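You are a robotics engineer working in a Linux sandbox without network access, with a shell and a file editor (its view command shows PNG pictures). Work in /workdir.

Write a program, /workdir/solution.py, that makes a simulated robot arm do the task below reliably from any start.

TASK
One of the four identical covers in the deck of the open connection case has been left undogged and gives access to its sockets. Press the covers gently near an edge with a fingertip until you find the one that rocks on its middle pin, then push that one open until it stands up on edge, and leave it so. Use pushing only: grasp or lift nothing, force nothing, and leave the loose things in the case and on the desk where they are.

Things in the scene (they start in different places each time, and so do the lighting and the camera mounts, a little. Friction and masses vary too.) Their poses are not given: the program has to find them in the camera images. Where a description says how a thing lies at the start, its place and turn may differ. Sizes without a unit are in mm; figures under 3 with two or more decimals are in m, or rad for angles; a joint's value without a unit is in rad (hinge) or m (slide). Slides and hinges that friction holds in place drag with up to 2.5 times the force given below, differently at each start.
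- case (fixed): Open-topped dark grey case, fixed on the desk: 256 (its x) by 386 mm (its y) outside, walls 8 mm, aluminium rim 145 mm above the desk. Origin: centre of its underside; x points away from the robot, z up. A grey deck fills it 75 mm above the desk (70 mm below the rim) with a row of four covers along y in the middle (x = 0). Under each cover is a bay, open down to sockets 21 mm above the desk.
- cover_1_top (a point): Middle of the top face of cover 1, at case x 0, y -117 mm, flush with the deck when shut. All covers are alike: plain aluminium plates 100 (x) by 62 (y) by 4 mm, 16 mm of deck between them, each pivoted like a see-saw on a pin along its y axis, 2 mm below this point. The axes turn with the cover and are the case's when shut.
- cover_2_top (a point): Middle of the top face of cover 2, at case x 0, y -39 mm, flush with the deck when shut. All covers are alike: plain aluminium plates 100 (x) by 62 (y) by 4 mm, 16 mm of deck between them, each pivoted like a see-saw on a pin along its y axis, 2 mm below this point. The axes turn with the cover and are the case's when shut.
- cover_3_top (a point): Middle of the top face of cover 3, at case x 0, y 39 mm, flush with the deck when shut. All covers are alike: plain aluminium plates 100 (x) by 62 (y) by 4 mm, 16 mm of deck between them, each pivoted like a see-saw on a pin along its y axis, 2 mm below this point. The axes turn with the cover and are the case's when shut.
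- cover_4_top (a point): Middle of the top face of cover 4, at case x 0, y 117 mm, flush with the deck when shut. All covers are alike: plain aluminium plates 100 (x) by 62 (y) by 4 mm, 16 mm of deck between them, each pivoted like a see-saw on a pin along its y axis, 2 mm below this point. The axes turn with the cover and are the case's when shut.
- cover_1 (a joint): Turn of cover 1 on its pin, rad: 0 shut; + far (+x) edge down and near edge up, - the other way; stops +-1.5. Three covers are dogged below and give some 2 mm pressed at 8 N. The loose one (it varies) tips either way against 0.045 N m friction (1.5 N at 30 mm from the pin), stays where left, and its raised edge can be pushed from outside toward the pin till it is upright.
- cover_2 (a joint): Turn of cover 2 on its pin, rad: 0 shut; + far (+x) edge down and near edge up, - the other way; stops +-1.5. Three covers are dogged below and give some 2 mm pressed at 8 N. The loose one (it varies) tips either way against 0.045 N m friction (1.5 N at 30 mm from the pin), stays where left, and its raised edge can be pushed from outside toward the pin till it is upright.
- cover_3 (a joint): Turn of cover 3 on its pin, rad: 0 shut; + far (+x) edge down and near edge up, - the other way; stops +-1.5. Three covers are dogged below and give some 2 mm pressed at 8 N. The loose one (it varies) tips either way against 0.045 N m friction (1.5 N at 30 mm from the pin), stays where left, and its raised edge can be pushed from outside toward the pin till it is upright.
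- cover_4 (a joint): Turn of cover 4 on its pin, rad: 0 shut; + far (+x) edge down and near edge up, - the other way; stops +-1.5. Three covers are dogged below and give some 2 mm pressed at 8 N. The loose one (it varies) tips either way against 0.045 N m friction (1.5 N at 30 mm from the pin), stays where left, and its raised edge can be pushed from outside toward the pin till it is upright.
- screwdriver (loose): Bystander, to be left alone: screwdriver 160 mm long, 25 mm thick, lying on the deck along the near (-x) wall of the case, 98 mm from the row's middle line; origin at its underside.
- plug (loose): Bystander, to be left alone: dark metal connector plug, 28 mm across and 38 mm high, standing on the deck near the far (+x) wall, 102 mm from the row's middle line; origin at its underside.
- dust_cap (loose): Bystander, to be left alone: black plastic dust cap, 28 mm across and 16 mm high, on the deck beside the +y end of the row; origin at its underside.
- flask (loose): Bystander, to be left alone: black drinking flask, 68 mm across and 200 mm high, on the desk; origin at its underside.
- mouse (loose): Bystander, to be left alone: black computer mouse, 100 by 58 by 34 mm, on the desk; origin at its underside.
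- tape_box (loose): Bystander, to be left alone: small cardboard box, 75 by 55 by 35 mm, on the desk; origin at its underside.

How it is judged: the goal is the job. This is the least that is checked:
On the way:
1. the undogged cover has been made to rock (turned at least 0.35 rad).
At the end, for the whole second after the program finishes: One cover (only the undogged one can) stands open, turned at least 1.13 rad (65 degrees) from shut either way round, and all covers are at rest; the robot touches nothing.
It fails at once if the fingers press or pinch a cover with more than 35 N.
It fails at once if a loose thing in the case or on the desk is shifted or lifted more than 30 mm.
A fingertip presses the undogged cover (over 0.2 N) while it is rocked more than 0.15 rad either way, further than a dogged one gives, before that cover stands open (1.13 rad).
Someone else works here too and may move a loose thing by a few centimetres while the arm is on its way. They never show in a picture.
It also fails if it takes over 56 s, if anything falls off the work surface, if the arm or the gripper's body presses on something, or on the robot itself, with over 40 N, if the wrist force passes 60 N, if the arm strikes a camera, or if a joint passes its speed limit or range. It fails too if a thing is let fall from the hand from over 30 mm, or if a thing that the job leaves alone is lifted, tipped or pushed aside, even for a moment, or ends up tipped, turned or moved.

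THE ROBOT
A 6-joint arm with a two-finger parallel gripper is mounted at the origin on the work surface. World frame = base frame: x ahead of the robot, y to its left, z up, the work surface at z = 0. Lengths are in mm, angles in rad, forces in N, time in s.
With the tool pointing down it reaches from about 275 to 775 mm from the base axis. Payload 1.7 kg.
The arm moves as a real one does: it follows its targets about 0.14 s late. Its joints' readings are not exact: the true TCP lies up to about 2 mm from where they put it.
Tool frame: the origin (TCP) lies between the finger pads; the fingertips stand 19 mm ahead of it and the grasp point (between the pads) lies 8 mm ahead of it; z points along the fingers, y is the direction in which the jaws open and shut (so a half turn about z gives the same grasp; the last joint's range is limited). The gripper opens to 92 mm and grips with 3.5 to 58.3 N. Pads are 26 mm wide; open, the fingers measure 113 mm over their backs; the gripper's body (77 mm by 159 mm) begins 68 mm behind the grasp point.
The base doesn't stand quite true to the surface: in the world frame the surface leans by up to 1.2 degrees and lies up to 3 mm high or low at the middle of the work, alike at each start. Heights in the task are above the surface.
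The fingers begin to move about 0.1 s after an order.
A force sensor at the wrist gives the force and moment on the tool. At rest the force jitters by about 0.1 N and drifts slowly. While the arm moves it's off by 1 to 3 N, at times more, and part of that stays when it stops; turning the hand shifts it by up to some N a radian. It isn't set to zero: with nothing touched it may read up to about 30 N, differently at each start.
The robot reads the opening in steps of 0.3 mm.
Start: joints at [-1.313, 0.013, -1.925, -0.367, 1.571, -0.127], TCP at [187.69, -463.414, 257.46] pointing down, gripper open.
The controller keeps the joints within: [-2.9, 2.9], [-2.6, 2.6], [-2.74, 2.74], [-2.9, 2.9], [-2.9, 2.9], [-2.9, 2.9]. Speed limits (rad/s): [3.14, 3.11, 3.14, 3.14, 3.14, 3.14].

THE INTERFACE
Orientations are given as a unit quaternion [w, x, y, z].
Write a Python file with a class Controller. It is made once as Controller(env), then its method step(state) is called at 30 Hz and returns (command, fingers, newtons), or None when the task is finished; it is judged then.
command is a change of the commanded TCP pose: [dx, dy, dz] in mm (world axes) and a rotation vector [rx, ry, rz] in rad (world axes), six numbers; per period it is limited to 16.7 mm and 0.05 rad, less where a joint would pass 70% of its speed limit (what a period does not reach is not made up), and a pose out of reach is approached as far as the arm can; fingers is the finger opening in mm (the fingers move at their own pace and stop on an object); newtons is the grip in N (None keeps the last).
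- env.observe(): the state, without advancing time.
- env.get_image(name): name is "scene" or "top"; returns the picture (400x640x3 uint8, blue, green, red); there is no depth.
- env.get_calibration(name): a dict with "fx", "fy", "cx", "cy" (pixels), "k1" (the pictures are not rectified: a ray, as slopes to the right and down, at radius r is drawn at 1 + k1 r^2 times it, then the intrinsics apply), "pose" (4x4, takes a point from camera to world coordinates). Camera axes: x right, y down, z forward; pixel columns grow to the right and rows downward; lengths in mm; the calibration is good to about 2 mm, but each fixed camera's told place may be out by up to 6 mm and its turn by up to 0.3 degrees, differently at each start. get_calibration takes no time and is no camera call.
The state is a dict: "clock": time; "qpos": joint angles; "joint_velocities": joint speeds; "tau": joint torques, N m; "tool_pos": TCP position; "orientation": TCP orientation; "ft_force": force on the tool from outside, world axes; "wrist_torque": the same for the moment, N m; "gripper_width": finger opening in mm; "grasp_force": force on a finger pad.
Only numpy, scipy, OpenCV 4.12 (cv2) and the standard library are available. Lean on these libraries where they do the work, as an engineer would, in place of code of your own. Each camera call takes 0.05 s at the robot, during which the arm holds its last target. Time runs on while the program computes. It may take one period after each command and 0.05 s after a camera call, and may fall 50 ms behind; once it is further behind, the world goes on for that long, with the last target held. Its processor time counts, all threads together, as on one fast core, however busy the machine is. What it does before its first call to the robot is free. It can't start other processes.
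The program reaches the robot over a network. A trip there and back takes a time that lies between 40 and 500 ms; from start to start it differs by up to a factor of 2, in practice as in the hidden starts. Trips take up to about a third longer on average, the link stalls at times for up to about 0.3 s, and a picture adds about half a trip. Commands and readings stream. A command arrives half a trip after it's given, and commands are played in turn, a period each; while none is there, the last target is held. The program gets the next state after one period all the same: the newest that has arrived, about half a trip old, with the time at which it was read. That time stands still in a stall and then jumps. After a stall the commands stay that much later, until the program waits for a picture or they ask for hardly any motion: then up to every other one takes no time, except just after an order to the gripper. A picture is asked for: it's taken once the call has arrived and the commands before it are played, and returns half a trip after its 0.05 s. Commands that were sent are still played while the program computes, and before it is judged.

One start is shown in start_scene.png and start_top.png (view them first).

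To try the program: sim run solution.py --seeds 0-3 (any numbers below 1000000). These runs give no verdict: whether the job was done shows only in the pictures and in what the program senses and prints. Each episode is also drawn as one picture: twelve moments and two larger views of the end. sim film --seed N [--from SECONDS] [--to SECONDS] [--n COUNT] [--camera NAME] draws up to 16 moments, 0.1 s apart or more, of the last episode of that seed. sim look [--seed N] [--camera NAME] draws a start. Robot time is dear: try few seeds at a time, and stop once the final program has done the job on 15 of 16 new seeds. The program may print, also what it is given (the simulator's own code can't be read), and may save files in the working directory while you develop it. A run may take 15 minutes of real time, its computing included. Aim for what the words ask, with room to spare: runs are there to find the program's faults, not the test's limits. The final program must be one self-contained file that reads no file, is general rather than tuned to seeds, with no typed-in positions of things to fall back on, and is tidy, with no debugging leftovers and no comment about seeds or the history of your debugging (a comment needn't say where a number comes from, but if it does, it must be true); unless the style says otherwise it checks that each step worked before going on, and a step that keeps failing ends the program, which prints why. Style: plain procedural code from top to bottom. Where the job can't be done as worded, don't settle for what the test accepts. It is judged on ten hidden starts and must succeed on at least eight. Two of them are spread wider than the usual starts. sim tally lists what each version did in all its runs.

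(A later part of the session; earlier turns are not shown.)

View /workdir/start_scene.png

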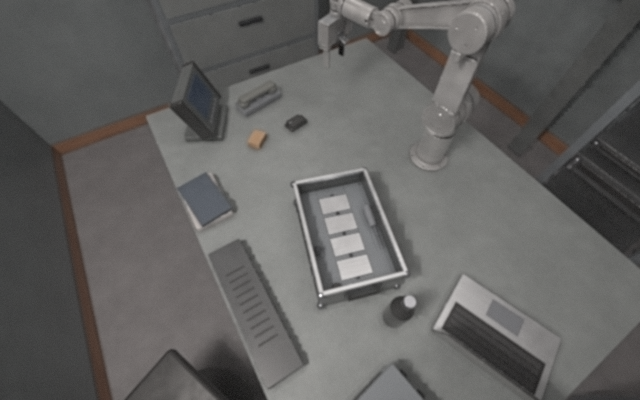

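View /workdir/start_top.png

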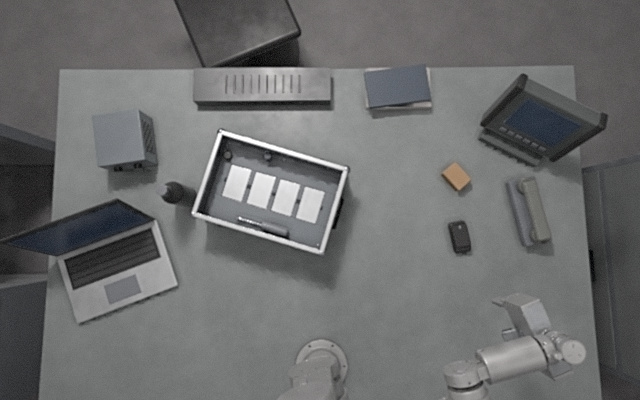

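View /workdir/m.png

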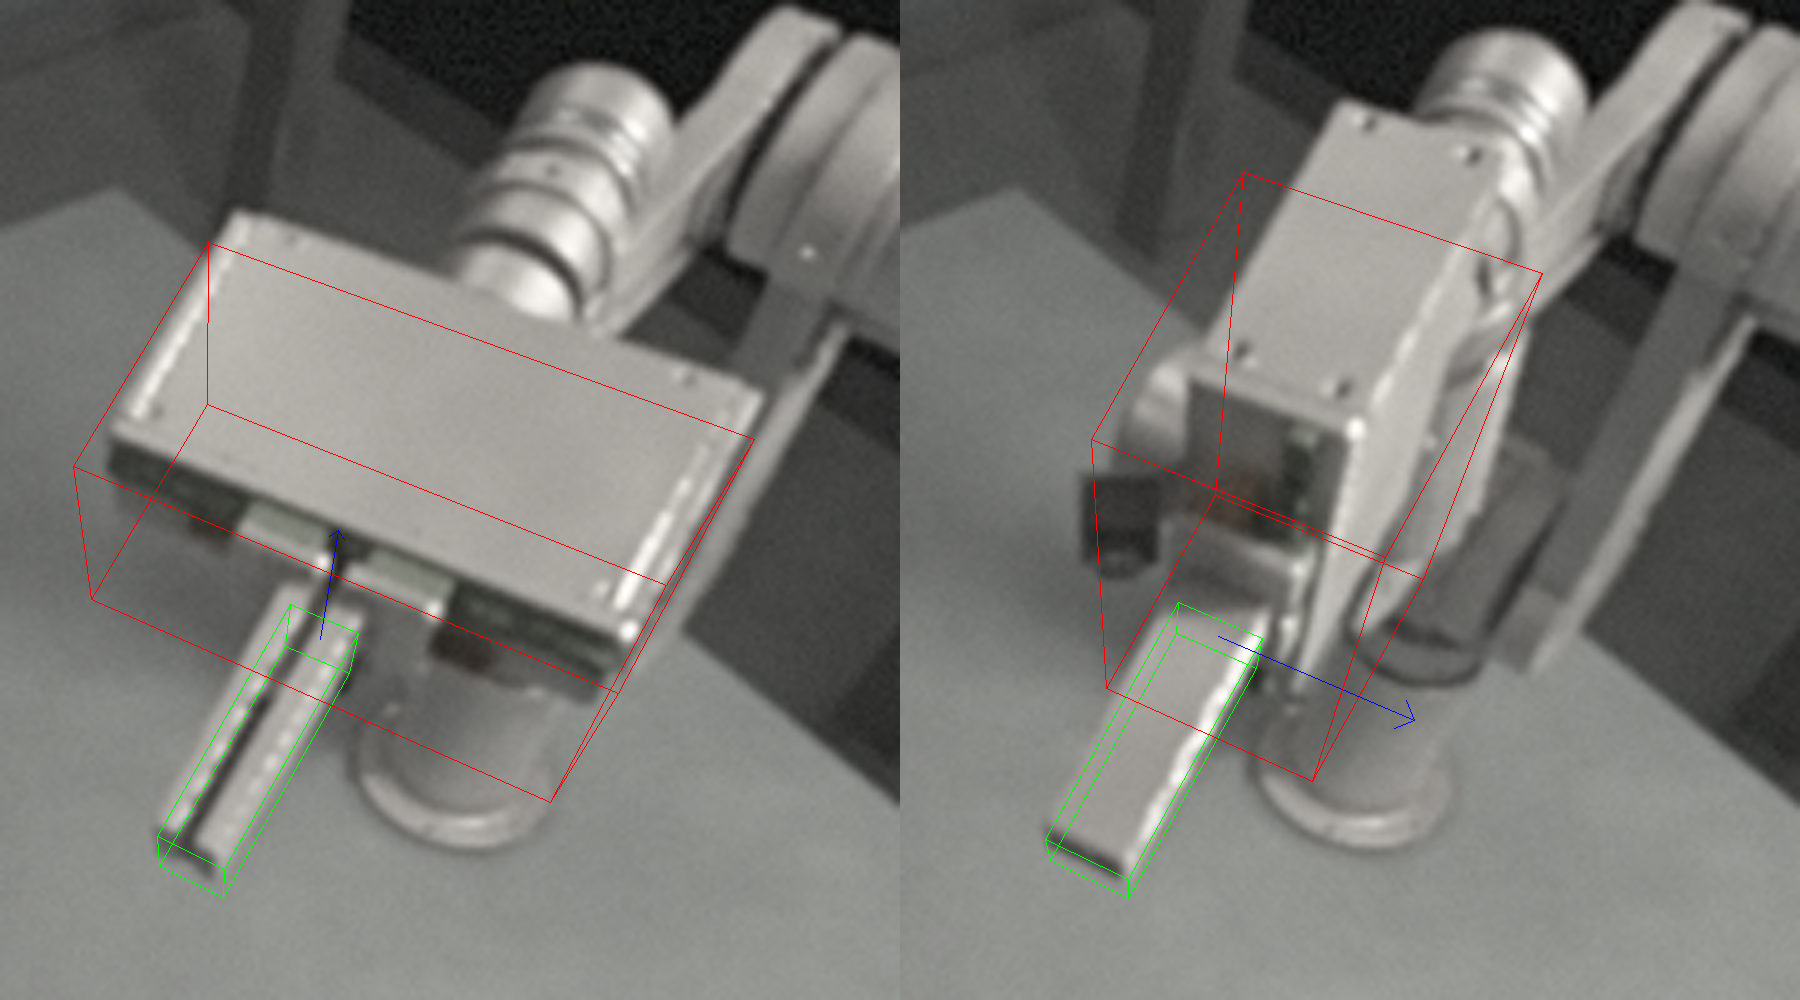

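```bash
cd /workdir; cat > vis.py <<'E'
import cv2
import numpy as np
from scipy.ndimage import gaussian_filter1d, map_coordinates
from scipy.optimize import least_squares
from scipy.spatial.transform import Rotation

RIM_HALF = np.array([124.0, 189.0])
RIM_Z = 142.0
DECK_Z = 75.0

def project(cal, points):
    pose = np.asarray(cal["pose"])
    local = (points - pose[:3, 3]) @ pose[:3, :3]
    slopes = local[..., :2] / local[..., 2:]
    slopes = slopes * (1 + cal["k1"] * np.sum(slopes ** 2, axis=-1, keepdims=True))
    return slopes * [cal["fx"], cal["fy"]] + [cal["cx"], cal["cy"]]

def brightness(view, points):
    grey, cal = view
    pixels = project(cal, points)
    return map_coordinates(grey, [pixels[..., 1], pixels[..., 0]], order=1, mode="nearest")

def to_world(case, points):
    return Rotation.from_euler("z", case[3]).apply(np.reshape(points,(-1,3))).reshape(np.shape(points)) + case[:3]

def search_rim(view):
    cell = 4.0
    xs, ys = np.arange(100, 1000, cell), np.arange(-650, 650, cell)
    plane = np.stack(np.broadcast_arrays(xs[None, :], ys[:, None], RIM_Z), axis=-1)
    flat = np.log(brightness(view, plane) + 10).astype(np.float32)
    ridges = np.minimum(cv2.morphologyEx(flat, cv2.MORPH_TOPHAT, np.ones((7, 7))), 0.3)
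    best_score, best = -np.inf, None
    for yaw in np.radians(np.arange(-70, 71, 2)):
        outline = np.zeros((121, 121), np.uint8)
        corners = to_world([0, 0, 0, yaw], np.array([[1, 1, 0], [1, -1, 0], [-1, -1, 0], [-1, 1, 0]]) * [*RIM_HALF, 0])
        cv2.polylines(outline, [np.int32(16 * (corners[:, :2] / cell + 60))], True, 255, 1, cv2.LINE_AA, 4)
        scores = cv2.filter2D(ridges, -1, np.float32(outline / outline.sum()), borderType=cv2.BORDER_CONSTANT)
        _, score, _, (col, row) = cv2.minMaxLoc(scores)
        if score > best_score:
            best_score, best = score, np.array([xs[col], ys[row], 0.0, yaw])
    return best, best_score

def rim_samples():
    points, normals = [], []
    for axis in (0, 1):
        for side in (-1, 1):
            for along in np.arange(20 - RIM_HALF[1 - axis], RIM_HALF[1 - axis] - 19, 8):
                point = np.array([along, along, RIM_Z]); point[axis] = side * RIM_HALF[axis]
                points.append(point); normals.append(side*np.eye(3)[axis])
    return np.array(points), np.array(normals)

def rim_offsets(view, case, reach):
    points, normals = rim_samples()
    steps = np.arange(-reach - 10, reach + 10.01, 0.25)
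    prof = brightness(view, to_world(case, points[:, None] + steps[:, None] * normals[:, None]))
    prof = gaussian_filter1d(prof, 8, axis=1)
    ridge = prof[:, 40:-40] - np.maximum(prof[:, :-80], prof[:, 80:])*0 - 0.5*(prof[:, :-80]+prof[:, 80:])
    return steps[40:-40][ridge.argmax(1)], ridge.max(1)

def fit_one(view, case, free=(0,1,3)):
    points, normals = rim_samples()
    case=case.copy()
    for reach in (18, 8, 5):
        off, st = rim_offsets(view, case, reach)
        A = np.c_[normals[:, :2], points[:, 0] * normals[:, 1] - points[:, 1] * normals[:, 0], np.abs(normals[:,:2])]
        r = least_squares(lambda p: A @ p - off, np.zeros(5), loss="cauchy", f_scale=1.0)
        case = np.r_[to_world(case, np.r_[r.x[:2], 0]), case[3] + r.x[2]]
    return case, r.x[3:], np.mean(np.abs(r.fun)<1.5)

if __name__=="__main__":
    import pickle,glob,time
    np.set_printoptions(precision=2,suppress=True)
    for f in sorted(glob.glob('data/g_*')):
        d=pickle.load(open(f,'rb'))
        V={c:(cv2.cvtColor(d[c][0],cv2.COLOR_BGR2GRAY).astype(np.float32),d[c+'_cal']) for c in('top','scene')}
        t=time.time(); c,s=search_rim(V['top']); t=time.time()-t
        a=fit_one(V['top'],c); b=fit_one(V['scene'],a[0])
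        print(c,round(s,2),round(t,2),'|',a[0][:2],a[1],round(a[2],2),'| diff',(b[0]-a[0])[:2],np.degrees(b[0]-a[0])[3].round(2),b[1],round(b[2],2))
E
python3 vis.py
```

```text
[ 644.   -102.      0.     -0.07] 0.3 0.95 | [ 644.22 -101.77] [1.04 0.78] 1.0 | diff [-3.84 -2.04] 0.3 [ 0.48 -1.66] 0.97
[ 532.   -130.      0.      0.03] 0.26 0.89 | [ 529.82 -132.27] [0.49 0.82] 0.99 | diff [0.69 4.69] 0.22 [-0.78 -1.43] 0.91
[488.   150.     0.     0.17] 0.29 0.81 | [487.11 148.72] [-0.07  1.08] 0.96 | diff [ 6.86 -3.74] 0.06 [-0.55 -1.08] 0.92
[600.   -42.     0.     0.07] 0.27 1.11 | [598.73 -41.37] [0.91 0.55] 1.0 | diff [-8.55  0.81] 0.7 [ 0.27 -2.36] 0.96
[488.   134.     0.    -0.07] 0.29 0.88 | [486.6  131.27] [-0.1   1.04] 0.96 | diff [-1.33 -4.4 ] 0.34 [0.2  0.92] 0.99
[ 552.   -146.      0.     -0.14] 0.3 1.06 | [ 550.47 -146.08] [-0.08  0.37] 0.97 | diff [ 2.89 -2.3 ] 0.14 [ 0.39 -1.45] 0.87
[468.    34.     0.    -0.35] 0.3 0.84 | [465.65  33.24] [0.17 0.51] 0.99 | diff [-3.79  3.83] -0.07 [ 0.22 -1.8 ] 0.89
[564.    58.     0.    -0.52] 0.3 1.17 | [564.44  59.1 ] [-0.28  0.48] 1.0 | diff [-6.48 -4.59] 0.33 [1.12 0.64] 0.99
```

```bash
cd /workdir; sed '/^if __name__/,$d' vis.py > exp.py; cat >> exp.py <<'E'
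import pickle,time
class Controller:
    def __init__(s, env):
        s.env=env; s.log=[]; s.tag=''; s.g=s.run(); next(s.g)
    def tick(s,d,r=np.zeros(3)):
        s.p=s.p+d
        s.st=yield np.r_[d,r],0,10
        s.log.append((s.tag,s.st['clock'],s.p.copy(),s.st['tool_pos'],s.st['ft_force'],s.st['wrist_torque']))
    def go(s,p,n,rv=np.zeros(3),w=10):
        d=np.array(p)-s.p
        u=np.linspace(0,1,n+1); u=np.diff(u*u*(3-2*u))
        for k in u: yield from s.tick(d*k,rv*k)
        for k in range(w): yield from s.tick(d*0)
    def run(s):
        s.st=yield
        V={c:(cv2.cvtColor(s.env.get_image(c),cv2.COLOR_BGR2GRAY).astype(np.float32),s.env.get_calibration(c)) for c in('top','scene')}
        c,_=search_rim(V['top']); a=fit_one(V['top'],c)[0]; b=fit_one(V['scene'],a)[0]; case=(a+b)/2; print(a,b)
        W=lambda x,y,z: to_world(case,np.array([x,y,z+75+19.]))
        s.p=s.st['tool_pos'].copy(); r=Rotation.from_quat(np.roll(s.st['orientation'],-1))
        goal=Rotation.from_euler('z',case[3]-np.pi/2)*Rotation.from_euler('x',np.pi)
        yield from s.go(W(33,-112,160),70,(goal*r.inv()).as_rotvec())
        yield from s.go(W(33,-112,12),35)
        for i,y in enumerate((-112,-39,39,112)):
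            s.tag='m'
            yield from s.go(W(33,y,10),20,w=15)
            f0=np.mean([l[4] for l in s.log[-5:]],0)
            s.tag=f'p{i}'
            while s.p[2]>94-12 and s.st['ft_force'][2]-f0[2]<7:
                yield from s.tick(np.array([0,0,-.2]))
            for k in range(20): yield from s.tick(np.zeros(3))
            s.tag='m'
            yield from s.go(W(33,y,10),12,w=0)
        print(s.st)
        pickle.dump((case,s.log),open('data/e_%d.pkl'%(case[0]*10),'wb'))
    def step(s, st):
        try: return s.g.send(st)
        except StopIteration: return None
E
sim run exp.py --seeds 0-2 | cut -c1-250; cat > pl.py <<'E'
import pickle,glob,numpy as np,matplotlib.pyplot as plt
F=sorted(glob.glob('data/e_*')); fig,ax=plt.subplots(len(F),3,figsize=(20,4*len(F)))
for a,f in zip(ax,F):
    case,L=pickle.load(open(f,'rb')); tag=np.array([l[0] for l in L]); t,c,p,ft=[np.array([l[k] for l in L]) for k in(1,2,3,4)]
    a[0].plot(t,ft-ft[0]); a[0].set_title(f); a[1].plot(t,np.clip(p-c,-4,4)); a[1].grid()
    for i in range(4):
        m=tag==f'p{i}'; a[2].plot(p[m,2]-94,ft[m,2]-ft[m,2][0],'.-')
    a[2].grid()
plt.tight_layout();plt.savefig('m.png',dpi=90)
E
python3 pl.py
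```

```text
seed 0: ran (23.87 s, 0.25 s of it while the program computed)
  peaks (forces smoothed over 0.04 s; joint_speed as a share of its limit): {'wrist_N': 18.85, 'joint_speed': 0.29}
  printed:
    [ 6.44218375e+02 -1.01771291e+02  0.00000000e+00 -8.31010416e-02] [ 6.40375031e+02 -1.03793285e+02  0.00000000e+00 -7.77186927e-02]
    {'clock': 22.15, 'qpos': array([-0.08329688,  0.79278244, -1.3863824 , -0.61090676,  1.56957891,
            1.5677969 ]), 'joint_velocities': array([-0.00028596,  0.00055681, -0.00068209,  0.00156624, -0.00037253,
           -0.00088767]), 'tau': array([  4.10425118, -18.04409278,   8.81568016,  -3.53141234,
             0.19146228,   0.36377004]), 'tool_pos': array([684.81670202,   6.03418509,  97.40682261]), 'orientation': array([ 4.09272136e-04, -6.78153908e-01,  7.34918564e-01, -1.34673439e-03]), 'ft_force': array([-7.20811811,  6.77922819,  2.773026
seed 1: ran (23.44 s, 0.26 s of it while the program computed)
  peaks (forces smoothed over 0.04 s; joint_speed as a share of its limit): {'wrist_N': 21.6, 'joint_speed': 0.33}
  printed:
    [4.87111804e+02 1.48724911e+02 0.00000000e+00 1.88245334e-01] [4.93975995e+02 1.45056912e+02 0.00000000e+00 1.89494142e-01]
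    {'clock': 22.0083, 'qpos': array([ 0.37105677,  0.53625146, -1.90409193, -0.86062152,  1.56942156,
            1.75294152]), 'joint_velocities': array([-2.00935939e-04, -1.72336570e-01, -7.68279772e-04,  2.40866844e-01,
           -8.72430187e-05,  1.23244334e-04]), 'tau': array([  2.94508582, -38.72536719,  11.73883261,  -2.08238818,
            -0.34811761,   0.15033557]), 'tool_pos': array([500.0178243 , 262.10232245,  84.56614118]), 'orientation': array([ 0.00423231,  0.77063991, -0.63725484, -0.00157362]), 'ft_force': array([ 0.53127862, -6.53436844, -3.89470091]), 'wrist_tor
seed 2: ran (23.5 s, 0.23 s of it while the program computed)
  peaks (forces smoothed over 0.04 s; joint_speed as a share of its limit): {'wrist_N': 19.12, 'joint_speed': 0.28}
  printed:
    [ 5.98733792e+02 -4.13674078e+01  0.00000000e+00  5.53444795e-02] [ 5.90147166e+02 -4.05840248e+01  0.00000000e+00  6.75595549e-02]
    {'clock': 22.1083, 'qpos': array([ 0.01565338,  0.64260386, -1.66057248, -0.73389082,  1.5697195 ,
            1.52490191]), 'joint_velocities': array([ 8.11727166e-05, -2.94786813e-02,  3.16037658e-03,  4.63187070e-02,
           -4.03612183e-04,  7.31083948e-04]), 'tau': array([  3.95060446, -30.57468961,  10.20089574,   0.06220462,
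             0.35457453,   0.39635683]), 'tool_pos': array([620.85507756,  72.74623727,  97.89691187]), 'orientation': array([-1.39584483e-04,  7.28528386e-01, -6.85014986e-01,  9.17080913e-04]), 'ft_force': array([ 4.00186844, -2.67282006, -4.650654
seed 0 drawn, picture: /workdir/pics/film_12_0.png
seed 1 drawn, picture: /workdir/pics/film_12_1.png
seed 2 drawn, picture: /workdir/pics/film_12_2.png
3 run
Traceback (most recent call last):
  File "/workdir/pl.py", line 1, in <module>
    import pickle,glob,numpy as np,matplotlib.pyplot as plt
ModuleNotFoundError: No module named 'matplotlib'
```

```bash
cd /workdir; cat > pl.py <<'E'
import pickle,glob,numpy as np
np.set_printoptions(precision=1,suppress=True,linewidth=200)
for f in sorted(glob.glob('data/e_*')):
    case,L=pickle.load(open(f,'rb')); tag=np.array([l[0] for l in L]); t,c,p,ft=[np.array([l[k] for l in L]) for k in(1,2,3,4)]
    print(f)
    for i in range(4):
        m=np.where(tag==f'p{i}')[0]; k=m[::4]
        print(i,'cmd',c[k,2]-94);print('  z  ',p[k,2]-94);print('  fz ',ft[k,2]-ft[m[0],2]); print('  fx ',ft[k,0]-ft[m[0],0],'xy err',(p-c)[m[0],:2],(p-c)[m[-1],:2])
    if '49' in f:
        for k in range(60,190,4): print(t[k],c[k],p[k]-c[k],ft[k]-ft[0])
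E
python3 pl.py
```

View /workdir/pics/film_12_1.png

```text
data/e_4905.pkl
0 cmd [9.8 9.  8.2 7.4 6.6 5.8 5.  4.2 3.4 2.6 1.8 1.  0.2 0.2 0.2 0.2 0.2 0.2]
  z   [10.5 10.5 10.4  9.4  8.6  8.   7.   6.3  5.5  4.8  4.1  3.4  2.7  2.3  1.9  1.8  1.8  1.8]
  fz  [ 0.  -0.   0.3 -0.2 -0.1 -0.1 -0.1 -0.2 -0.2 -0.2 -0.2  3.   7.4 11.1 14.9 15.3 15.3 15.2]
  fx  [  0.    0.   -0.1  -0.3   0.2   0.3   0.1   0.1   0.6   0.2   0.3  -2.4  -5.8  -8.8 -12.1 -12.6 -12.6 -12.5] xy err [ 0. -0.] [ 0.4 -0. ]
1 cmd [9.8 9.  8.2 7.4 6.6 5.8 5.  4.2 3.4 2.6 1.8 1.  0.6 0.6 0.6 0.6 0.6]
  z   [10.5 10.6 10.7 10.9 10.9  9.   7.5  6.5  5.7  4.7  4.2  3.5  3.   2.5  2.3  2.3  2.3]
  fz  [ 0.  -0.2 -0.1 -0.1 -0.  -0.2 -0.4 -0.2  0.  -0.1  1.   5.6 10.  14.7 16.2 16.2 16.1]
  fx  [  0.    0.    0.1   0.3   0.3   0.4   0.3   0.1   0.4   0.2  -0.4  -4.2  -8.  -11.9 -13.5 -13.6 -13.7] xy err [ 0.1 -0.6] [ 0.4 -0.1]
2 cmd [9.8 9.  8.2 7.4 6.6 5.8 5.  4.2 3.4 2.6 1.8 1.4 1.4 1.4 1.4 1.4]
  z   [10.6 10.6 10.1  9.2  8.6  8.2  7.7  7.1  6.1  5.   4.4  4.   3.5  3.3  3.3  3.3]
  fz  [ 0.  -0.1 -0.1 -0.2  0.2 -0.1 -0.3 -0.3 -0.2  2.1  5.5  9.5 14.  15.8 15.7 15.7]
  fx  [  0.   -0.1  -0.3  -0.2   0.2  -0.4  -0.7  -0.5  -0.3  -1.7  -3.8  -7.1 -11.2 -12.5 -12.7 -12.7] xy err [ 0.1 -0.6] [ 0.5 -0.1]
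3 cmd [  9.8   9.    8.2   7.4   6.6   5.8   5.    4.2   3.4   2.6   1.8   1.    0.2  -0.6  -1.4  -2.2  -3.   -3.8  -4.6  -5.4  -6.2  -7.   -7.8  -8.6  -9.4 -10.2 -11.  -11.8 -12.  -12.  -12.  -12.  -12. ]
  z   [ 10.6  10.7  10.1   9.    8.7   8.3   7.7   7.2   6.1   5.5   4.8   3.9   3.    2.1   1.2   0.4  -0.6  -1.5  -2.5  -3.5  -4.4  -5.2  -5.7  -6.4  -7.1  -8.   -8.8  -9.5 -10.3 -11.1 -11.5 -11.5 -11.5]
  fz  [ 0.   0.1  0.  -0.2  0.3  0.2  0.2  0.5  0.4  3.2  3.4  3.3  3.3  3.1  3.1  2.9  2.9  2.7  3.   3.2  3.8  3.8  4.   3.8  3.8  3.8  4.1  3.6  3.9  3.4  3.6  3.6  3.6]
  fx  [ 0.  -0.  -0.2  0.   0.2 -0.2  0.1  0.1 -0.1 -1.4 -0.3  0.6  1.6  2.4  2.6  3.4  3.2  2.7  1.2 -0.1 -1.6 -1.6 -1.3 -0.9 -1.1 -0.9 -0.9 -1.  -0.8 -0.5 -0.5 -0.5 -0.5] xy err [ 0.1 -0.6] [-0.  -0.2]
2.6417 [527.8  20.1 254.1] [-40.3 -54.9   2.2] [0.4 0.2 0.6]
2.775 [538.8  35.7 254. ] [-30.6 -41.    2.3] [-0.9  0.   1.2]
2.9083 [543.8  42.8 254. ] [-18.6 -24.9   2.8] [-0.6 -0.3 -0.2]
3.0417 [544.   43.1 254. ] [-7.6 -9.2  2.5] [-0.4 -0.5 -0.3]
3.175 [544.   43.1 254. ] [-1.9 -2.   1.6] [-0.1 -0.2 -0.1]
3.3083 [544.   43.1 253.6] [-0.8 -0.7  1.2] [-0.6 -0.2 -0.2]
3.4417 [544.   43.1 245.8] [-0.4 -0.6  9.1] [-0.6 -0.3  0.3]
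3.5833 [544.   43.1 229.7] [-0.1 -0.4 24.1] [-0.7 -0.2 -0.5]
3.7167 [544.   43.1 207.9] [ 1.4 -0.4 40.1] [-0.3 -0.1  0.6]
3.8417 [544.   43.1 183.2] [ 0.7 -0.3 49.2] [-0.7  0.2 -0.1]
3.9833 [544.   43.1 158.1] [ 0.6 -0.3 51.8] [-1.1  0.2 -0.3]
4.0833 [544.   43.1 135.3] [ 0.6 -0.3 56.4] [-0.6 -0.3  0. ]
4.2417 [544.   43.1 117.6] [ 0.4 -0.3 44.3] [-0.4 -0.5 -0.4]
4.3667 [544.   43.1 107.4] [ 0.1 -0.3 32.7] [ 0.3 -0.6  1.4]
4.5083 [544.   43.1 106. ] [-0.3 -0.3 14. ] [-0.4  0.1  0. ]
4.65 [544.   43.1 106. ] [-0.6 -0.3  2.4] [-0.1 -0.7 -0.2]
4.775 [544.   43.1 106. ] [-0.  -0.3  0.8] [-0.5 -0.2  0.1]
4.9 [544.   43.1 105.8] [ 0.4 -0.3  1.5] [-0.5 -0.2  0.3]
5.05 [544.   43.1 105.3] [ 0.3 -0.3  1.9] [-0.6 -0.2  0.2]
5.1833 [544.   43.1 104.7] [ 0.2 -0.3  2. ] [-0.5 -0.1  0.5]
5.3167 [544.   43.1 104.2] [ 0.1 -0.3  1.7] [-0.6 -0.1  0.4]
5.45 [544.   43.1 104. ] [ 0.  -0.3  1.2] [-0.5 -0.3  0.2]
5.5833 [544.   43.1 104. ] [ 0.1 -0.3  0.7] [-0.5 -0.2  0.3]
5.7167 [544.   43.1 104. ] [ 0.  -0.3  0.5] [-0.7 -0.2  0.2]
5.8417 [544.   43.1 104. ] [ 0.1 -0.2  0.5] [-0.6 -0.3  0.2]
5.9583 [544.   43.1 103.8] [ 0.  -0.   0.7] [-0.8 -0.2  0.2]
6.0917 [544.   43.1 103. ] [ 0.  -0.   1.5] [-0.8 -0.2  0.2]
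6.25 [544.   43.1 102.2] [ 0.2 -0.   2.2] [-0.8 -0.   0.5]
6.375 [544.   43.1 101.4] [ 0. -0.  2.] [-1.1 -0.1  0. ]
6.5083 [544.   43.1 100.6] [-0. -0.  2.] [-0.5 -0.3  0.1]
6.6333 [544.   43.1  99.8] [ 0.  -0.   2.2] [-0.4 -0.2  0.1]
6.7833 [544.   43.1  99. ] [ 0. -0.  2.] [-0.7 -0.1  0.1]
6.9167 [544.   43.1  98.2] [ 0.  -0.   2.1] [-0.7  0.  -0. ]
data/e_5944.pkl
0 cmd [  9.8   9.    8.2   7.4   6.6   5.8   5.    4.2   3.4   2.6   1.8   1.    0.2  -0.6  -1.4  -2.2  -3.   -3.8  -4.6  -5.4  -6.2  -7.   -7.8  -8.6  -9.4 -10.2 -11.  -11.8 -12.  -12.  -12.  -12.  -12. ]
  z   [ 10.5  10.5  10.2   9.2   8.3   7.6   6.9   6.    5.3   4.4   3.7   2.9   2.3   1.6   0.7  -0.1  -0.9  -1.8  -2.7  -3.6  -4.4  -5.1  -5.9  -6.7  -7.4  -8.3  -9.1  -9.9 -10.2 -11.4 -11.5 -11.6 -11.5]
  fz  [ 0.  -0.1 -0.  -0.3 -0.2 -0.3 -0.4 -0.  -0.1 -0.1  0.1 -0.   2.4  2.3  2.3  2.7  3.2  2.7  2.8  2.8  2.8  2.7  2.9  2.9  2.7  2.9  3.   2.9  2.9  2.9  2.8  2.7  2.7]
  fx  [ 0.   0.   0.1  0.2  0.  -0.2  0.5  0.1  0.1  0.2 -0.   0.  -1.9 -1.6 -1.4 -0.8 -0.3 -0.6 -0.9 -1.4 -1.  -1.1 -0.9 -0.8 -0.7 -0.6 -0.5 -0.6 -0.7 -0.4 -0.5 -0.6 -0.7] xy err [ 0.  -0.3] [ 0.1 -0. ]
1 cmd [ 9.8  9.   8.2  7.4  6.6  5.8  5.   4.2  3.4  2.6  1.8  1.   0.2 -0.  -0.  -0.  -0.  -0. ]
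  z   [10.4 10.4 10.5 10.7 10.9  9.6  7.7  6.4  5.4  4.5  3.7  3.1  2.6  2.2  2.1  2.   2.1  2.1]
  fz  [ 0.   0.1 -0.3 -0.1  0.1 -0.1  0.2  0.2  0.3  0.2  0.   2.4  6.7  9.9 11.5 11.4 11.5 11.5]
  fx  [ 0.  -0.1 -0.1  0.1 -0.1 -0.  -0.2 -0.1 -0.3 -0.  -0.2 -2.2 -5.8 -8.4 -9.1 -9.  -9.2 -9.1] xy err [ 0.  -0.6] [ 0.6 -0.3]
2 cmd [9.8 9.  8.2 7.4 6.6 5.8 5.  4.2 3.4 2.6 1.8 1.  0.2 0.2 0.2 0.2 0.2 0.2]
  z   [10.4 10.4 10.5 10.8 11.   9.7  7.5  6.3  5.7  4.6  4.3  4.2  3.4  3.   2.8  2.6  2.7  2.6]
  fz  [ 0.   0.1  0.2 -0.   0.3 -0.2 -0.2 -0.1 -0.3 -0.2  1.3  2.2  7.4 11.  13.6 14.6 14.7 14.7]
  fx  [  0.   -0.   -0.   -0.1   0.2   0.2   0.2  -0.    0.    0.3  -1.4  -2.3  -5.9  -9.5 -10.7 -11.4 -11.7 -11.8] xy err [ 0.1 -0.6] [ 0.8 -0.3]
3 cmd [9.8 9.  8.2 7.4 6.6 5.8 5.  4.2 3.4 2.6 1.8 1.4 1.4 1.4 1.4 1.4]
  z   [11.3 11.3 11.2  9.8  8.8  8.1  7.5  6.8  5.8  4.9  4.4  3.9  3.6  3.5  3.5  3.5]
  fz  [ 0.   0.1 -0.  -0.1 -0.1  0.   0.1 -0.2 -0.   2.6  5.5  9.8 13.1 13.6 13.6 13.6]
  fx  [  0.    0.   -0.2  -0.    0.   -0.1  -0.   -0.    0.5  -1.5  -3.2  -7.3 -10.7 -11.4 -11.4 -11.3] xy err [ 0.1 -0.5] [ 0.6 -0.1]
data/e_6422.pkl
0 cmd [  9.8   9.    8.2   7.4   6.6   5.8   5.    4.2   3.4   2.6   1.8   1.    0.2  -0.6  -1.4  -2.2  -3.   -3.8  -4.6  -5.4  -6.2  -7.   -7.8  -8.6  -9.4 -10.2 -11.  -11.8 -12.  -12.  -12.  -12.  -12. ]
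  z   [ 10.5  10.5  10.4   9.5   8.5   7.8   7.    6.2   5.5   4.7   4.    3.    2.4   2.    1.1   0.2  -0.6  -1.5  -2.3  -3.1  -4.   -4.6  -5.1  -6.1  -6.9  -7.7  -8.4  -9.3 -10.  -10.9 -11.5 -11.5 -11.5]
  fz  [0.  0.1 0.1 0.1 0.2 0.2 0.1 0.3 0.2 0.2 0.1 0.  2.1 3.2 3.7 3.7 3.9 3.9 4.3 4.1 4.1 4.1 4.5 4.4 4.2 4.4 4.4 4.6 4.1 4.3 4.3 4.4 4.4]
  fx  [ 0.  -0.1 -0.1  0.1 -0.2  0.1 -0.1 -0.2 -0.2 -0.2  0.1  0.1 -1.7 -2.4 -1.9 -1.7 -1.4 -1.1 -1.4 -1.7 -2.4 -1.9 -1.9 -2.  -2.  -1.4 -1.5 -1.1 -1.3 -1.2 -1.1 -1.2 -1.2] xy err [ 0.  -0.3] [ 0.1 -0. ]
1 cmd [ 9.8  9.   8.2  7.4  6.6  5.8  5.   4.2  3.4  2.6  1.8  1.   0.2 -0.4 -0.4 -0.4 -0.4 -0.4]
  z   [10.4 10.3 10.4 10.5 10.7 10.6  8.4  6.7  5.6  4.8  3.9  3.3  2.7  2.2  2.   1.8  1.8  1.8]
  fz  [ 0.  -0.1 -0.1 -0.   0.1  0.3  0.2  0.3  0.3  0.2  0.1  2.4  3.9  8.1 10.3 11.9 11.7 11.7]
  fx  [ 0.  -0.1 -0.  -0.3 -0.4 -0.1 -0.2 -0.2  0.1  0.  -0.1 -2.  -3.8 -7.8 -8.8 -9.9 -9.9 -9.9] xy err [ 0.  -0.6] [ 0.6 -0.3]
2 cmd [9.8 9.  8.2 7.4 6.6 5.8 5.  4.2 3.4 2.6 1.8 1.  0.2 0.2 0.2 0.2 0.2 0.2]
  z   [10.4 10.5 10.6 10.7 10.9 10.3  8.3  6.8  5.9  4.9  4.3  3.6  3.2  2.9  2.6  2.6  2.6  2.6]
  fz  [ 0.  -0.  -0.1  0.   0.1  0.1  0.2 -0.  -0.   0.3  0.8  3.4  7.3  9.5 11.6 11.8 12.  12. ]
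  fx  [  0.   -0.    0.   -0.1  -0.6  -0.3  -0.5  -0.3  -0.   -0.1  -0.6  -3.2  -7.2  -8.8 -10.5 -10.5 -10.6 -10.7] xy err [ 0.  -0.6] [ 0.8 -0.2]
3 cmd [9.8 9.  8.2 7.4 6.6 5.8 5.  4.2 3.4 2.6 1.8 1.  1.  1.  1.  1.  1. ]
  z   [10.9 10.6 10.3  9.1  8.5  8.2  7.6  7.1  6.3  5.1  4.7  4.2  3.8  3.4  3.4  3.4  3.4]
  fz  [ 0.  -0.1  0.1 -0.1 -0.3 -0.1 -0.1 -0.5 -0.1  1.8  3.1  7.3 10.2 13.2 13.6 13.5 13.6]
  fx  [  0.    0.1   0.3   0.2   0.2   0.1   0.3   0.4  -0.1  -0.5  -2.2  -5.6  -9.  -12.2 -12.6 -12.8 -12.7] xy err [ 0.1 -0.6] [ 0.6 -0.2]
```

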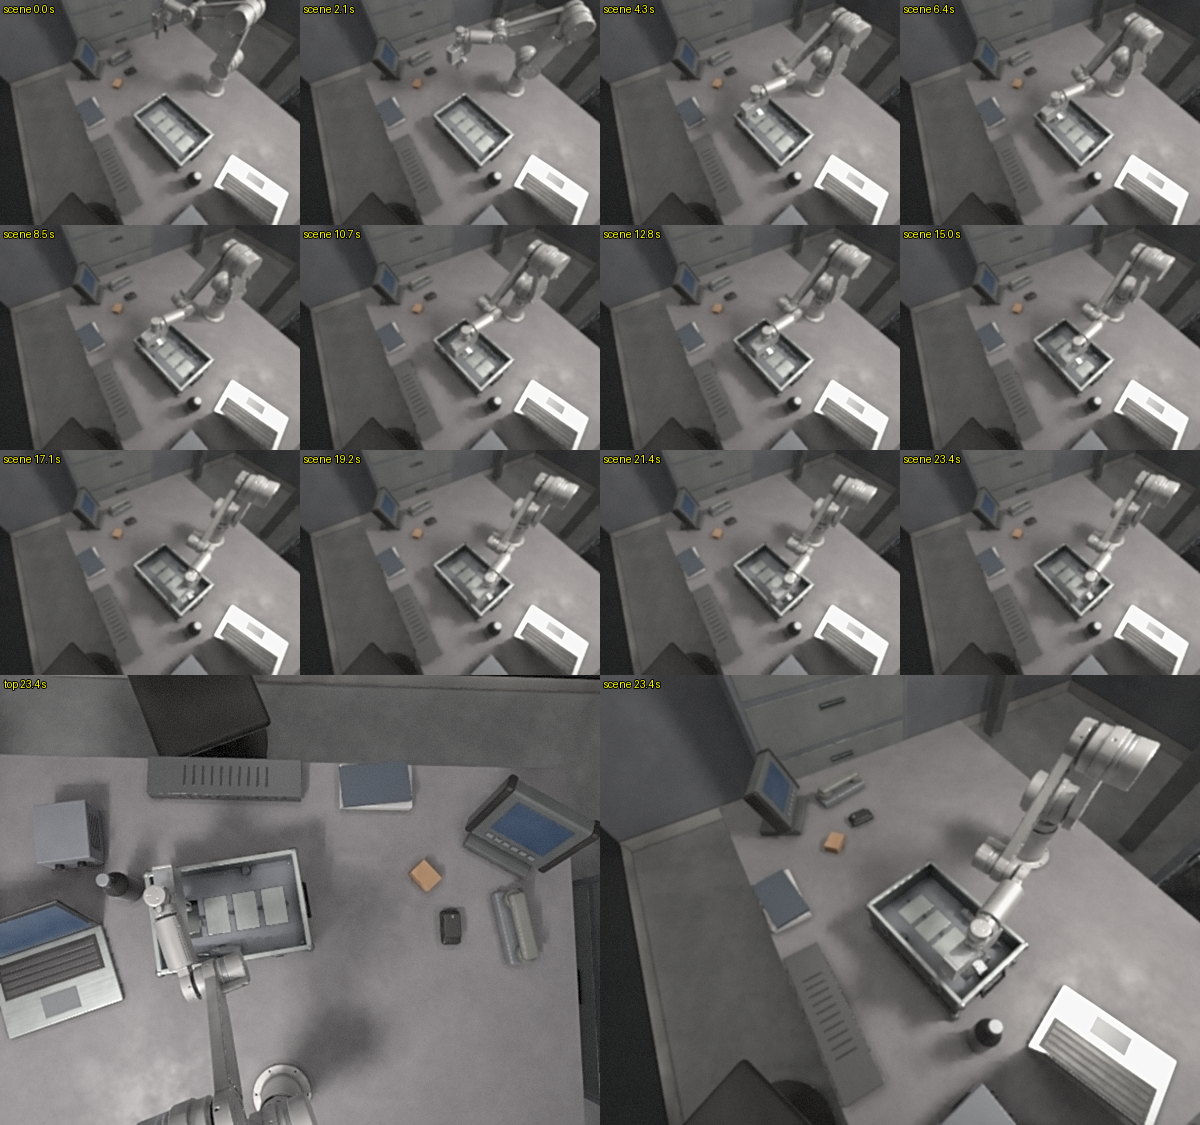

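```bash
cd /workdir; cat > solution.py <<'E'
"""Find the undogged cover in the connection case and push it upright.

The case is located by its rim in both cameras. The shut fingers then press each
cover near its near edge. The one that gives is followed down into its bay and
pushed toward the pin until it meets its stop, and a last picture confirms it.

Places are fingertip places in mm, in the case's axes, with z measured from the
deck. The steps are generators that yield one command per control period.
"""
from types import SimpleNamespace

import cv2
import numpy as np
from scipy.ndimage import gaussian_filter1d, map_coordinates
from scipy.optimize import least_squares
from scipy.spatial.transform import Rotation

# The case
DECK_HEIGHT = 75.0
RIM_HALF = np.array([124.0, 189.0])  # half size of the rim's middle line
RIM_Z = 67.0                         # height of that line above the deck
COVER_YS = (-117.0, -39.0, 39.0, 117.0)

# The robot
PERIOD = 1 / 30
TIP_AHEAD = 19.0      # from the TCP to the fingertips
GRIP_FORCE = 10.0
TRAVEL_Z = 170.0      # carries the fingertips over the rim and the flask
BUMP_FORCE = 15.0     # ends a move that should touch nothing

# Pressing the covers
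PRESS_ROUNDS = ((-33.0, 7.5), (-28.0, 12.0))  # x pressed, force that means "dogged"
FIRST_HOVER = 13.0    # start of the first press, while the deck's height is not yet felt
HOVER = 6.0
TOUCH_FORCE = 1.2
GIVE = 6.0            # a cover that sinks this far is not dogged

# Pushing the loose cover open
SWEEP_DEPTH = 23.0
TIPPED_X = -29.0
UPRIGHT_X = -14.0     # the fingertip's x when the cover is at its stop
UPRIGHT_SLACK = 10.0  # allowance for the error in the case's place
PUSH_FORCES = (9.0, 13.0)  # force that ends the push, for each try


class StepFailed(Exception):
    """A step did not work; the message says why."""


# ---------------------------------------------------------------- seeing

def take_view(env, name):
    """A grey picture together with its calibration."""
    grey = cv2.cvtColor(env.get_image(name), cv2.COLOR_BGR2GRAY)
    return grey.astype(np.float32), env.get_calibration(name)


def brightness(view, points):
    """Grey level at which each world point is drawn."""
    grey, cal = view
    pose = np.asarray(cal["pose"])
    local = (points - pose[:3, 3]) @ pose[:3, :3]
    slopes = local[..., :2] / local[..., 2:]
    slopes *= 1 + cal["k1"] * np.sum(slopes ** 2, axis=-1, keepdims=True)
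    cols = cal["fx"] * slopes[..., 0] + cal["cx"]
    rows = cal["fy"] * slopes[..., 1] + cal["cy"]
    return map_coordinates(grey, [rows, cols], order=1, mode="nearest")


def case_axes(case):
    """Rotation matrix of a case pose (x, y, yaw)."""
    return Rotation.from_euler("z", case[2]).as_matrix()


def to_world(case, points):
    return np.asarray(points) @ case_axes(case).T + [case[0], case[1], DECK_HEIGHT]


def grid(xs, ys, z):
    """Points of a level grid, with rows along y and columns along x."""
    return np.stack(np.broadcast_arrays(xs[None, :], ys[:, None], z), axis=-1)


def search_rim(view):
    """Rough case pose: the best match of the rim's outline with thin bright lines."""
    cell, half = 4.0, 60
    xs, ys = np.arange(100, 1000, cell), np.arange(-650, 650, cell)
    plane = np.log(brightness(view, grid(xs, ys, DECK_HEIGHT + RIM_Z)) + 10)
    lines = np.minimum(cv2.morphologyEx(plane, cv2.MORPH_TOPHAT, np.ones((7, 7))), 0.3)
    corners = np.array([[1, 1], [1, -1], [-1, -1], [-1, 1]]) * RIM_HALF / cell
    matches = []
    for yaw in np.radians(np.arange(-70, 71, 2)):
        outline = np.zeros((2 * half + 1, 2 * half + 1), np.uint8)
        turned = corners @ case_axes([0, 0, yaw])[:2, :2].T + half
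        cv2.polylines(outline, [np.int32(16 * turned)], True, 255, 1, cv2.LINE_AA, shift=4)
        scores = cv2.filter2D(lines, -1, np.float32(outline / outline.sum()),
                              borderType=cv2.BORDER_CONSTANT)
        _, score, _, (col, row) = cv2.minMaxLoc(scores)
        matches.append((score, xs[col], ys[row], yaw))
    return np.array(max(matches)[1:])


def rim_samples():
    """Points along the rim's middle line and their outward normals."""
    points, normals = [], []
    for across, along in ((0, 1), (1, 0)):
        for side in (-1, 1):
            for position in np.arange(20 - RIM_HALF[along], RIM_HALF[along] - 19, 8):
                point = np.array([position, position, RIM_Z])
                point[across] = side * RIM_HALF[across]
                points.append(point)
                normals.append(side * np.eye(3)[across])
    return np.array(points), np.array(normals)


def fit_rim(view, case):
    """Refine a case pose in one view. Also returns the share of the rim that fits."""
    points, normals = rim_samples()
    # Outward shift of each sample for a shift in x and y, a turn, and growth in x and y.
    effects = np.c_[normals[:, :2], np.cross(points, normals)[:, 2], np.abs(normals[:, :2])]
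    step, flank = 0.25, 40
    for reach in (18, 8, 5):
        shifts = np.arange(-reach - flank * step, reach + flank * step + step / 2, step)
        cuts = to_world(case, points[:, None] + shifts[:, None] * normals[:, None])
        profiles = gaussian_filter1d(brightness(view, cuts), 2 / step, axis=1)
        ridges = 2 * profiles[:, flank:-flank] - profiles[:, :-2 * flank] - profiles[:, 2 * flank:]
        found = shifts[flank:-flank][ridges.argmax(axis=1)]
        fit = least_squares(lambda p: effects @ p - found, np.zeros(5), loss="cauchy")
        case = np.r_[to_world(case, [fit.x[0], fit.x[1], 0])[:2], case[2] + fit.x[2]]
    return case, np.mean(np.abs(fit.fun) < 1.5)


def find_case(env):
    """Case pose (x, y, yaw), averaged over the cameras since their errors differ."""
    for _ in range(3):
        top, scene = take_view(env, "top"), take_view(env, "scene")
        top_case, top_share = fit_rim(top, search_rim(top))
        if top_share < 0.7:
            continue
        scene_case, scene_share = fit_rim(scene, top_case)
        if scene_share < 0.6:
            return top_case
        return (top_case + scene_case) / 2
    raise StepFailed("the case's rim was not found in the top picture")


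def looks_open(env, case, cover_y):
    return True


# ---------------------------------------------------------------- moving

def tip_place(arm):
    """Where the fingertips are, by the latest reading."""
    tips = arm.state["tool_pos"] - [0, 0, TIP_AHEAD]
    return (tips - to_world(arm.case, np.zeros(3))) @ case_axes(arm.case)


def felt_force(arm):
    """Force on the hand in the case's axes, less the reading when last free and at rest."""
    return (arm.state["ft_force"] - arm.force_zero) @ case_axes(arm.case)


def send(arm, shift=(0.0, 0.0, 0.0), turn=(0.0, 0.0, 0.0)):
    """One period: shift the target, with the fingers kept shut."""
    arm.target = arm.target + shift
    arm.state = yield np.r_[case_axes(arm.case) @ shift, turn], 0.0, GRIP_FORCE


def glide(arm, goal, seconds, turn=np.zeros(3)):
    """Send a smooth straight move without waiting for the arm to arrive."""
    shift = goal - arm.target
    phase = np.linspace(0, 1, round(seconds / PERIOD) + 1)
    for share in np.diff((1 - np.cos(np.pi * phase)) / 2):
        yield from send(arm, share * shift, share * turn)


def move_to(arm, goal, turn=np.zeros(3)):
    """Move through free space, check the arrival, and zero the force reading there."""
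    for _ in range(3):
        distance = np.linalg.norm(goal - arm.target)
        seconds = max(0.2, np.sqrt(distance) / 11, np.linalg.norm(turn) / 0.8)
        yield from glide(arm, goal, seconds, turn)
        turn = np.zeros(3)
        forces = []
        for _ in range(round(2.0 / PERIOD)):
            yield from send(arm)
            if np.linalg.norm(felt_force(arm)) > BUMP_FORCE:
                yield from glide(arm, arm.target + [0, 0, 20], 0.3)
                raise StepFailed("the hand met something where the way should be free")
            if np.linalg.norm(tip_place(arm) - goal) < 2.0:
                forces.append(arm.state["ft_force"])
            if len(forces) == 7:
                arm.force_zero = np.mean(forces[2:], axis=0)
                return
        arm.target = tip_place(arm)
    raise StepFailed(f"the arm cannot reach {to_world(arm.case, goal).round()}")


def push_to(arm, goal, speed, force_limit):
    """Creep toward a goal. Returns True if a force against the motion stopped it first.

    The target is never let run far ahead of the last reading, which bounds the
    force when the link is slow or stalls.
    """
    direction = (goal - arm.target) / np.linalg.norm(goal - arm.target)
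    most_lead = 2.5 + 0.25 * speed
    deadline = arm.state["clock"] + 4.0 + 2 * np.linalg.norm(goal - arm.target) / speed
    while arm.state["clock"] < deadline:
        force = felt_force(arm)
        if -force @ direction > force_limit or np.linalg.norm(force) > force_limit + 8.0:
            return True
        left = (goal - arm.target) @ direction
        if left < 0.01:
            return False
        lead = (arm.target - tip_place(arm)) @ direction
        yield from send(arm, direction * np.clip(most_lead - lead, 0, min(left, speed * PERIOD)))
    return True


# ---------------------------------------------------------------- the job

def press_cover(arm, x, y, deck_z, hover, dogged_force):
    """Press one cover. Returns whether it gave way, and the height at which it was met."""
    yield from move_to(arm, np.array([x, y, deck_z + hover]))
    touched = yield from push_to(arm, np.array([x, y, deck_z - 13.0]), 5.0, TOUCH_FORCE)
    if not touched:
        return True, deck_z
    deck_z = tip_place(arm)[2]
    held = yield from push_to(arm, np.array([x, y, deck_z - GIVE]), 3.0, dogged_force)
    return not held, deck_z


def find_loose_cover(arm):
    """Press the covers in turn, and tip the one that gives down into its bay.

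    Returns its index and the deck's height there, with the fingertip still on it.
    """
    deck_z, hover = 0.0, FIRST_HOVER
    order = list(range(len(COVER_YS)))
    for x, dogged_force in PRESS_ROUNDS:
        for index in order:
            y = COVER_YS[index]
            gave, deck_z = yield from press_cover(arm, x, y, deck_z, hover, dogged_force)
            if gave:
                tipped = np.array([TIPPED_X, y, deck_z - SWEEP_DEPTH])
                held = yield from push_to(arm, tipped, 12.0, dogged_force + 3.0)
                if not held:
                    print(f"cover {index + 1} rocks")
                    return index, deck_z
            print(f"cover {index + 1} holds")
            hover = HOVER
            yield from glide(arm, np.array([x, y, deck_z + hover + 2.0]), 0.3)
        order.reverse()
    yield from glide(arm, np.r_[arm.target[:2], TRAVEL_Z], 1.2)
    raise StepFailed("none of the covers gave way")


def push_upright(arm, force_limit):
    """From down in the bay, push the cover to its stop and draw the fingers out."""
    _, y, z = arm.target
    stopped = yield from push_to(arm, np.array([UPRIGHT_X + UPRIGHT_SLACK, y, z]), 4.0, force_limit)
    print(f"push {'met the stop' if stopped else 'ended freely'} at x = {tip_place(arm)[0]:.1f} mm")
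    yield from glide(arm, arm.target - [7.0, 0, 0], 0.3)
    yield from move_to(arm, np.r_[arm.target[:2], TRAVEL_Z])


def do_job(env):
    """The whole task. Is sent each state and yields each command."""
    state = yield
    case = find_case(env)
    arm = SimpleNamespace(state=state, case=case, force_zero=state["ft_force"], target=None)
    arm.target = tip_place(arm)
    lookout = np.r_[arm.target[:2], TRAVEL_Z]

    # With the jaws along the case's x, the gripper's body fits inside the rim at every cover.
    pointing_down = Rotation.from_euler("xz", [np.pi, case[2] - np.pi / 2])
    turn = (pointing_down * Rotation.from_quat(np.roll(state["orientation"], -1)).inv()).as_rotvec()
    yield from move_to(arm, np.array([PRESS_ROUNDS[0][0], COVER_YS[0], TRAVEL_Z]), turn)

    index, deck_z = yield from find_loose_cover(arm)
    y = COVER_YS[index]
    for attempt, force_limit in enumerate(PUSH_FORCES):
        if attempt > 0:
            yield from move_to(arm, np.array([TIPPED_X, y, TRAVEL_Z]))
            yield from move_to(arm, np.array([TIPPED_X, y, deck_z + HOVER]))
            yield from push_to(arm, np.array([TIPPED_X, y, deck_z - SWEEP_DEPTH]), 12.0, force_limit)
        yield from push_upright(arm, force_limit)
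        yield from move_to(arm, lookout)
        if looks_open(env, case, y):
            print(f"cover {index + 1} stands open")
            return
    raise StepFailed(f"cover {index + 1} does not look upright after being pushed")


class Controller:
    def __init__(self, env):
        self.job = do_job(env)
        next(self.job)

    def step(self, state):
        try:
            return self.job.send(state)
        except StopIteration:
            return None
        except StepFailed as failure:
            print(f"giving up: {failure}")
            return None
E
cat > tail.py <<'E'

import pickle
_L=[];_V=[]
_send=send; _tv=take_view; _A=[]
def send(arm,*a):
    yield from _send(arm,*a)
    _A[:]=[arm]; _L.append(np.r_[arm.state['clock'],arm.target,tip_place(arm),felt_force(arm),arm.state['qpos']])
def take_view(env,n):
    v=_tv(env,n); _V.append((n,v)); return v
_C=Controller
class Controller(_C):
    def __init__(s,env): s.env=env; _C.__init__(s,env)
    def step(s,st):
        r=_C.step(s,st)
        if r is None:
            take_view(s.env,'top');take_view(s.env,'scene')
            n='data/r_%d_%d.pkl'%tuple(_A[0].case[:2]); print(n,_A[0].case.round(2))
            pickle.dump((_A[0].case,np.array(_L),_V),open(n,'wb'))
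        return r
E
cat solution.py tail.py > dbg.py; sim run dbg.py --seeds 0-3
```

```text
seed 0: ran (20.72 s, 0.19 s of it while the program computed)
  peaks (forces smoothed over 0.04 s; joint_speed as a share of its limit): {'wrist_N': 21.38, 'joint_speed': 0.34}
  printed:
    cover 1 rocks
    push met the stop at x = -13.2 mm
    cover 1 stands open
    data/r_642_-102.pkl [ 6.4230e+02 -1.0278e+02 -8.0000e-02]
seed 1: ran (31.04 s, 0.25 s of it while the program computed)
  peaks (forces smoothed over 0.04 s; joint_speed as a share of its limit): {'wrist_N': 23.25, 'joint_speed': 0.45}
  printed:
    cover 1 holds
    cover 2 holds
    cover 3 holds
    cover 4 rocks
    push met the stop at x = -12.8 mm
    cover 4 stands open
    data/r_490_146.pkl [4.9054e+02 1.4689e+02 1.9000e-01]
seed 2: ran (20.81 s, 0.21 s of it while the program computed)
  peaks (forces smoothed over 0.04 s; joint_speed as a share of its limit): {'wrist_N': 24.94, 'joint_speed': 0.32}
  printed:
    cover 1 rocks
    push met the stop at x = -12.2 mm
    cover 1 stands open
    data/r_594_-40.pkl [ 5.9444e+02 -4.0980e+01  6.0000e-02]
seed 3: ran (24.39 s, 0.19 s of it while the program computed)
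  peaks (forces smoothed over 0.04 s; joint_speed as a share of its limit): {'wrist_N': 30.77, 'joint_speed': 0.3}
  printed:
    cover 1 holds
    cover 2 rocks
    push met the stop at x = -13.3 mm
    cover 2 stands open
    data/r_530_-129.pkl [ 5.3016e+02 -1.2996e+02  5.0000e-02]
seed 0 drawn, picture: /workdir/pics/film_16_0.png
seed 1 drawn, picture: /workdir/pics/film_16_1.png
seed 2 drawn, picture: /workdir/pics/film_16_2.png
seed 3 drawn, picture: /workdir/pics/film_16_3.png
4 run
```

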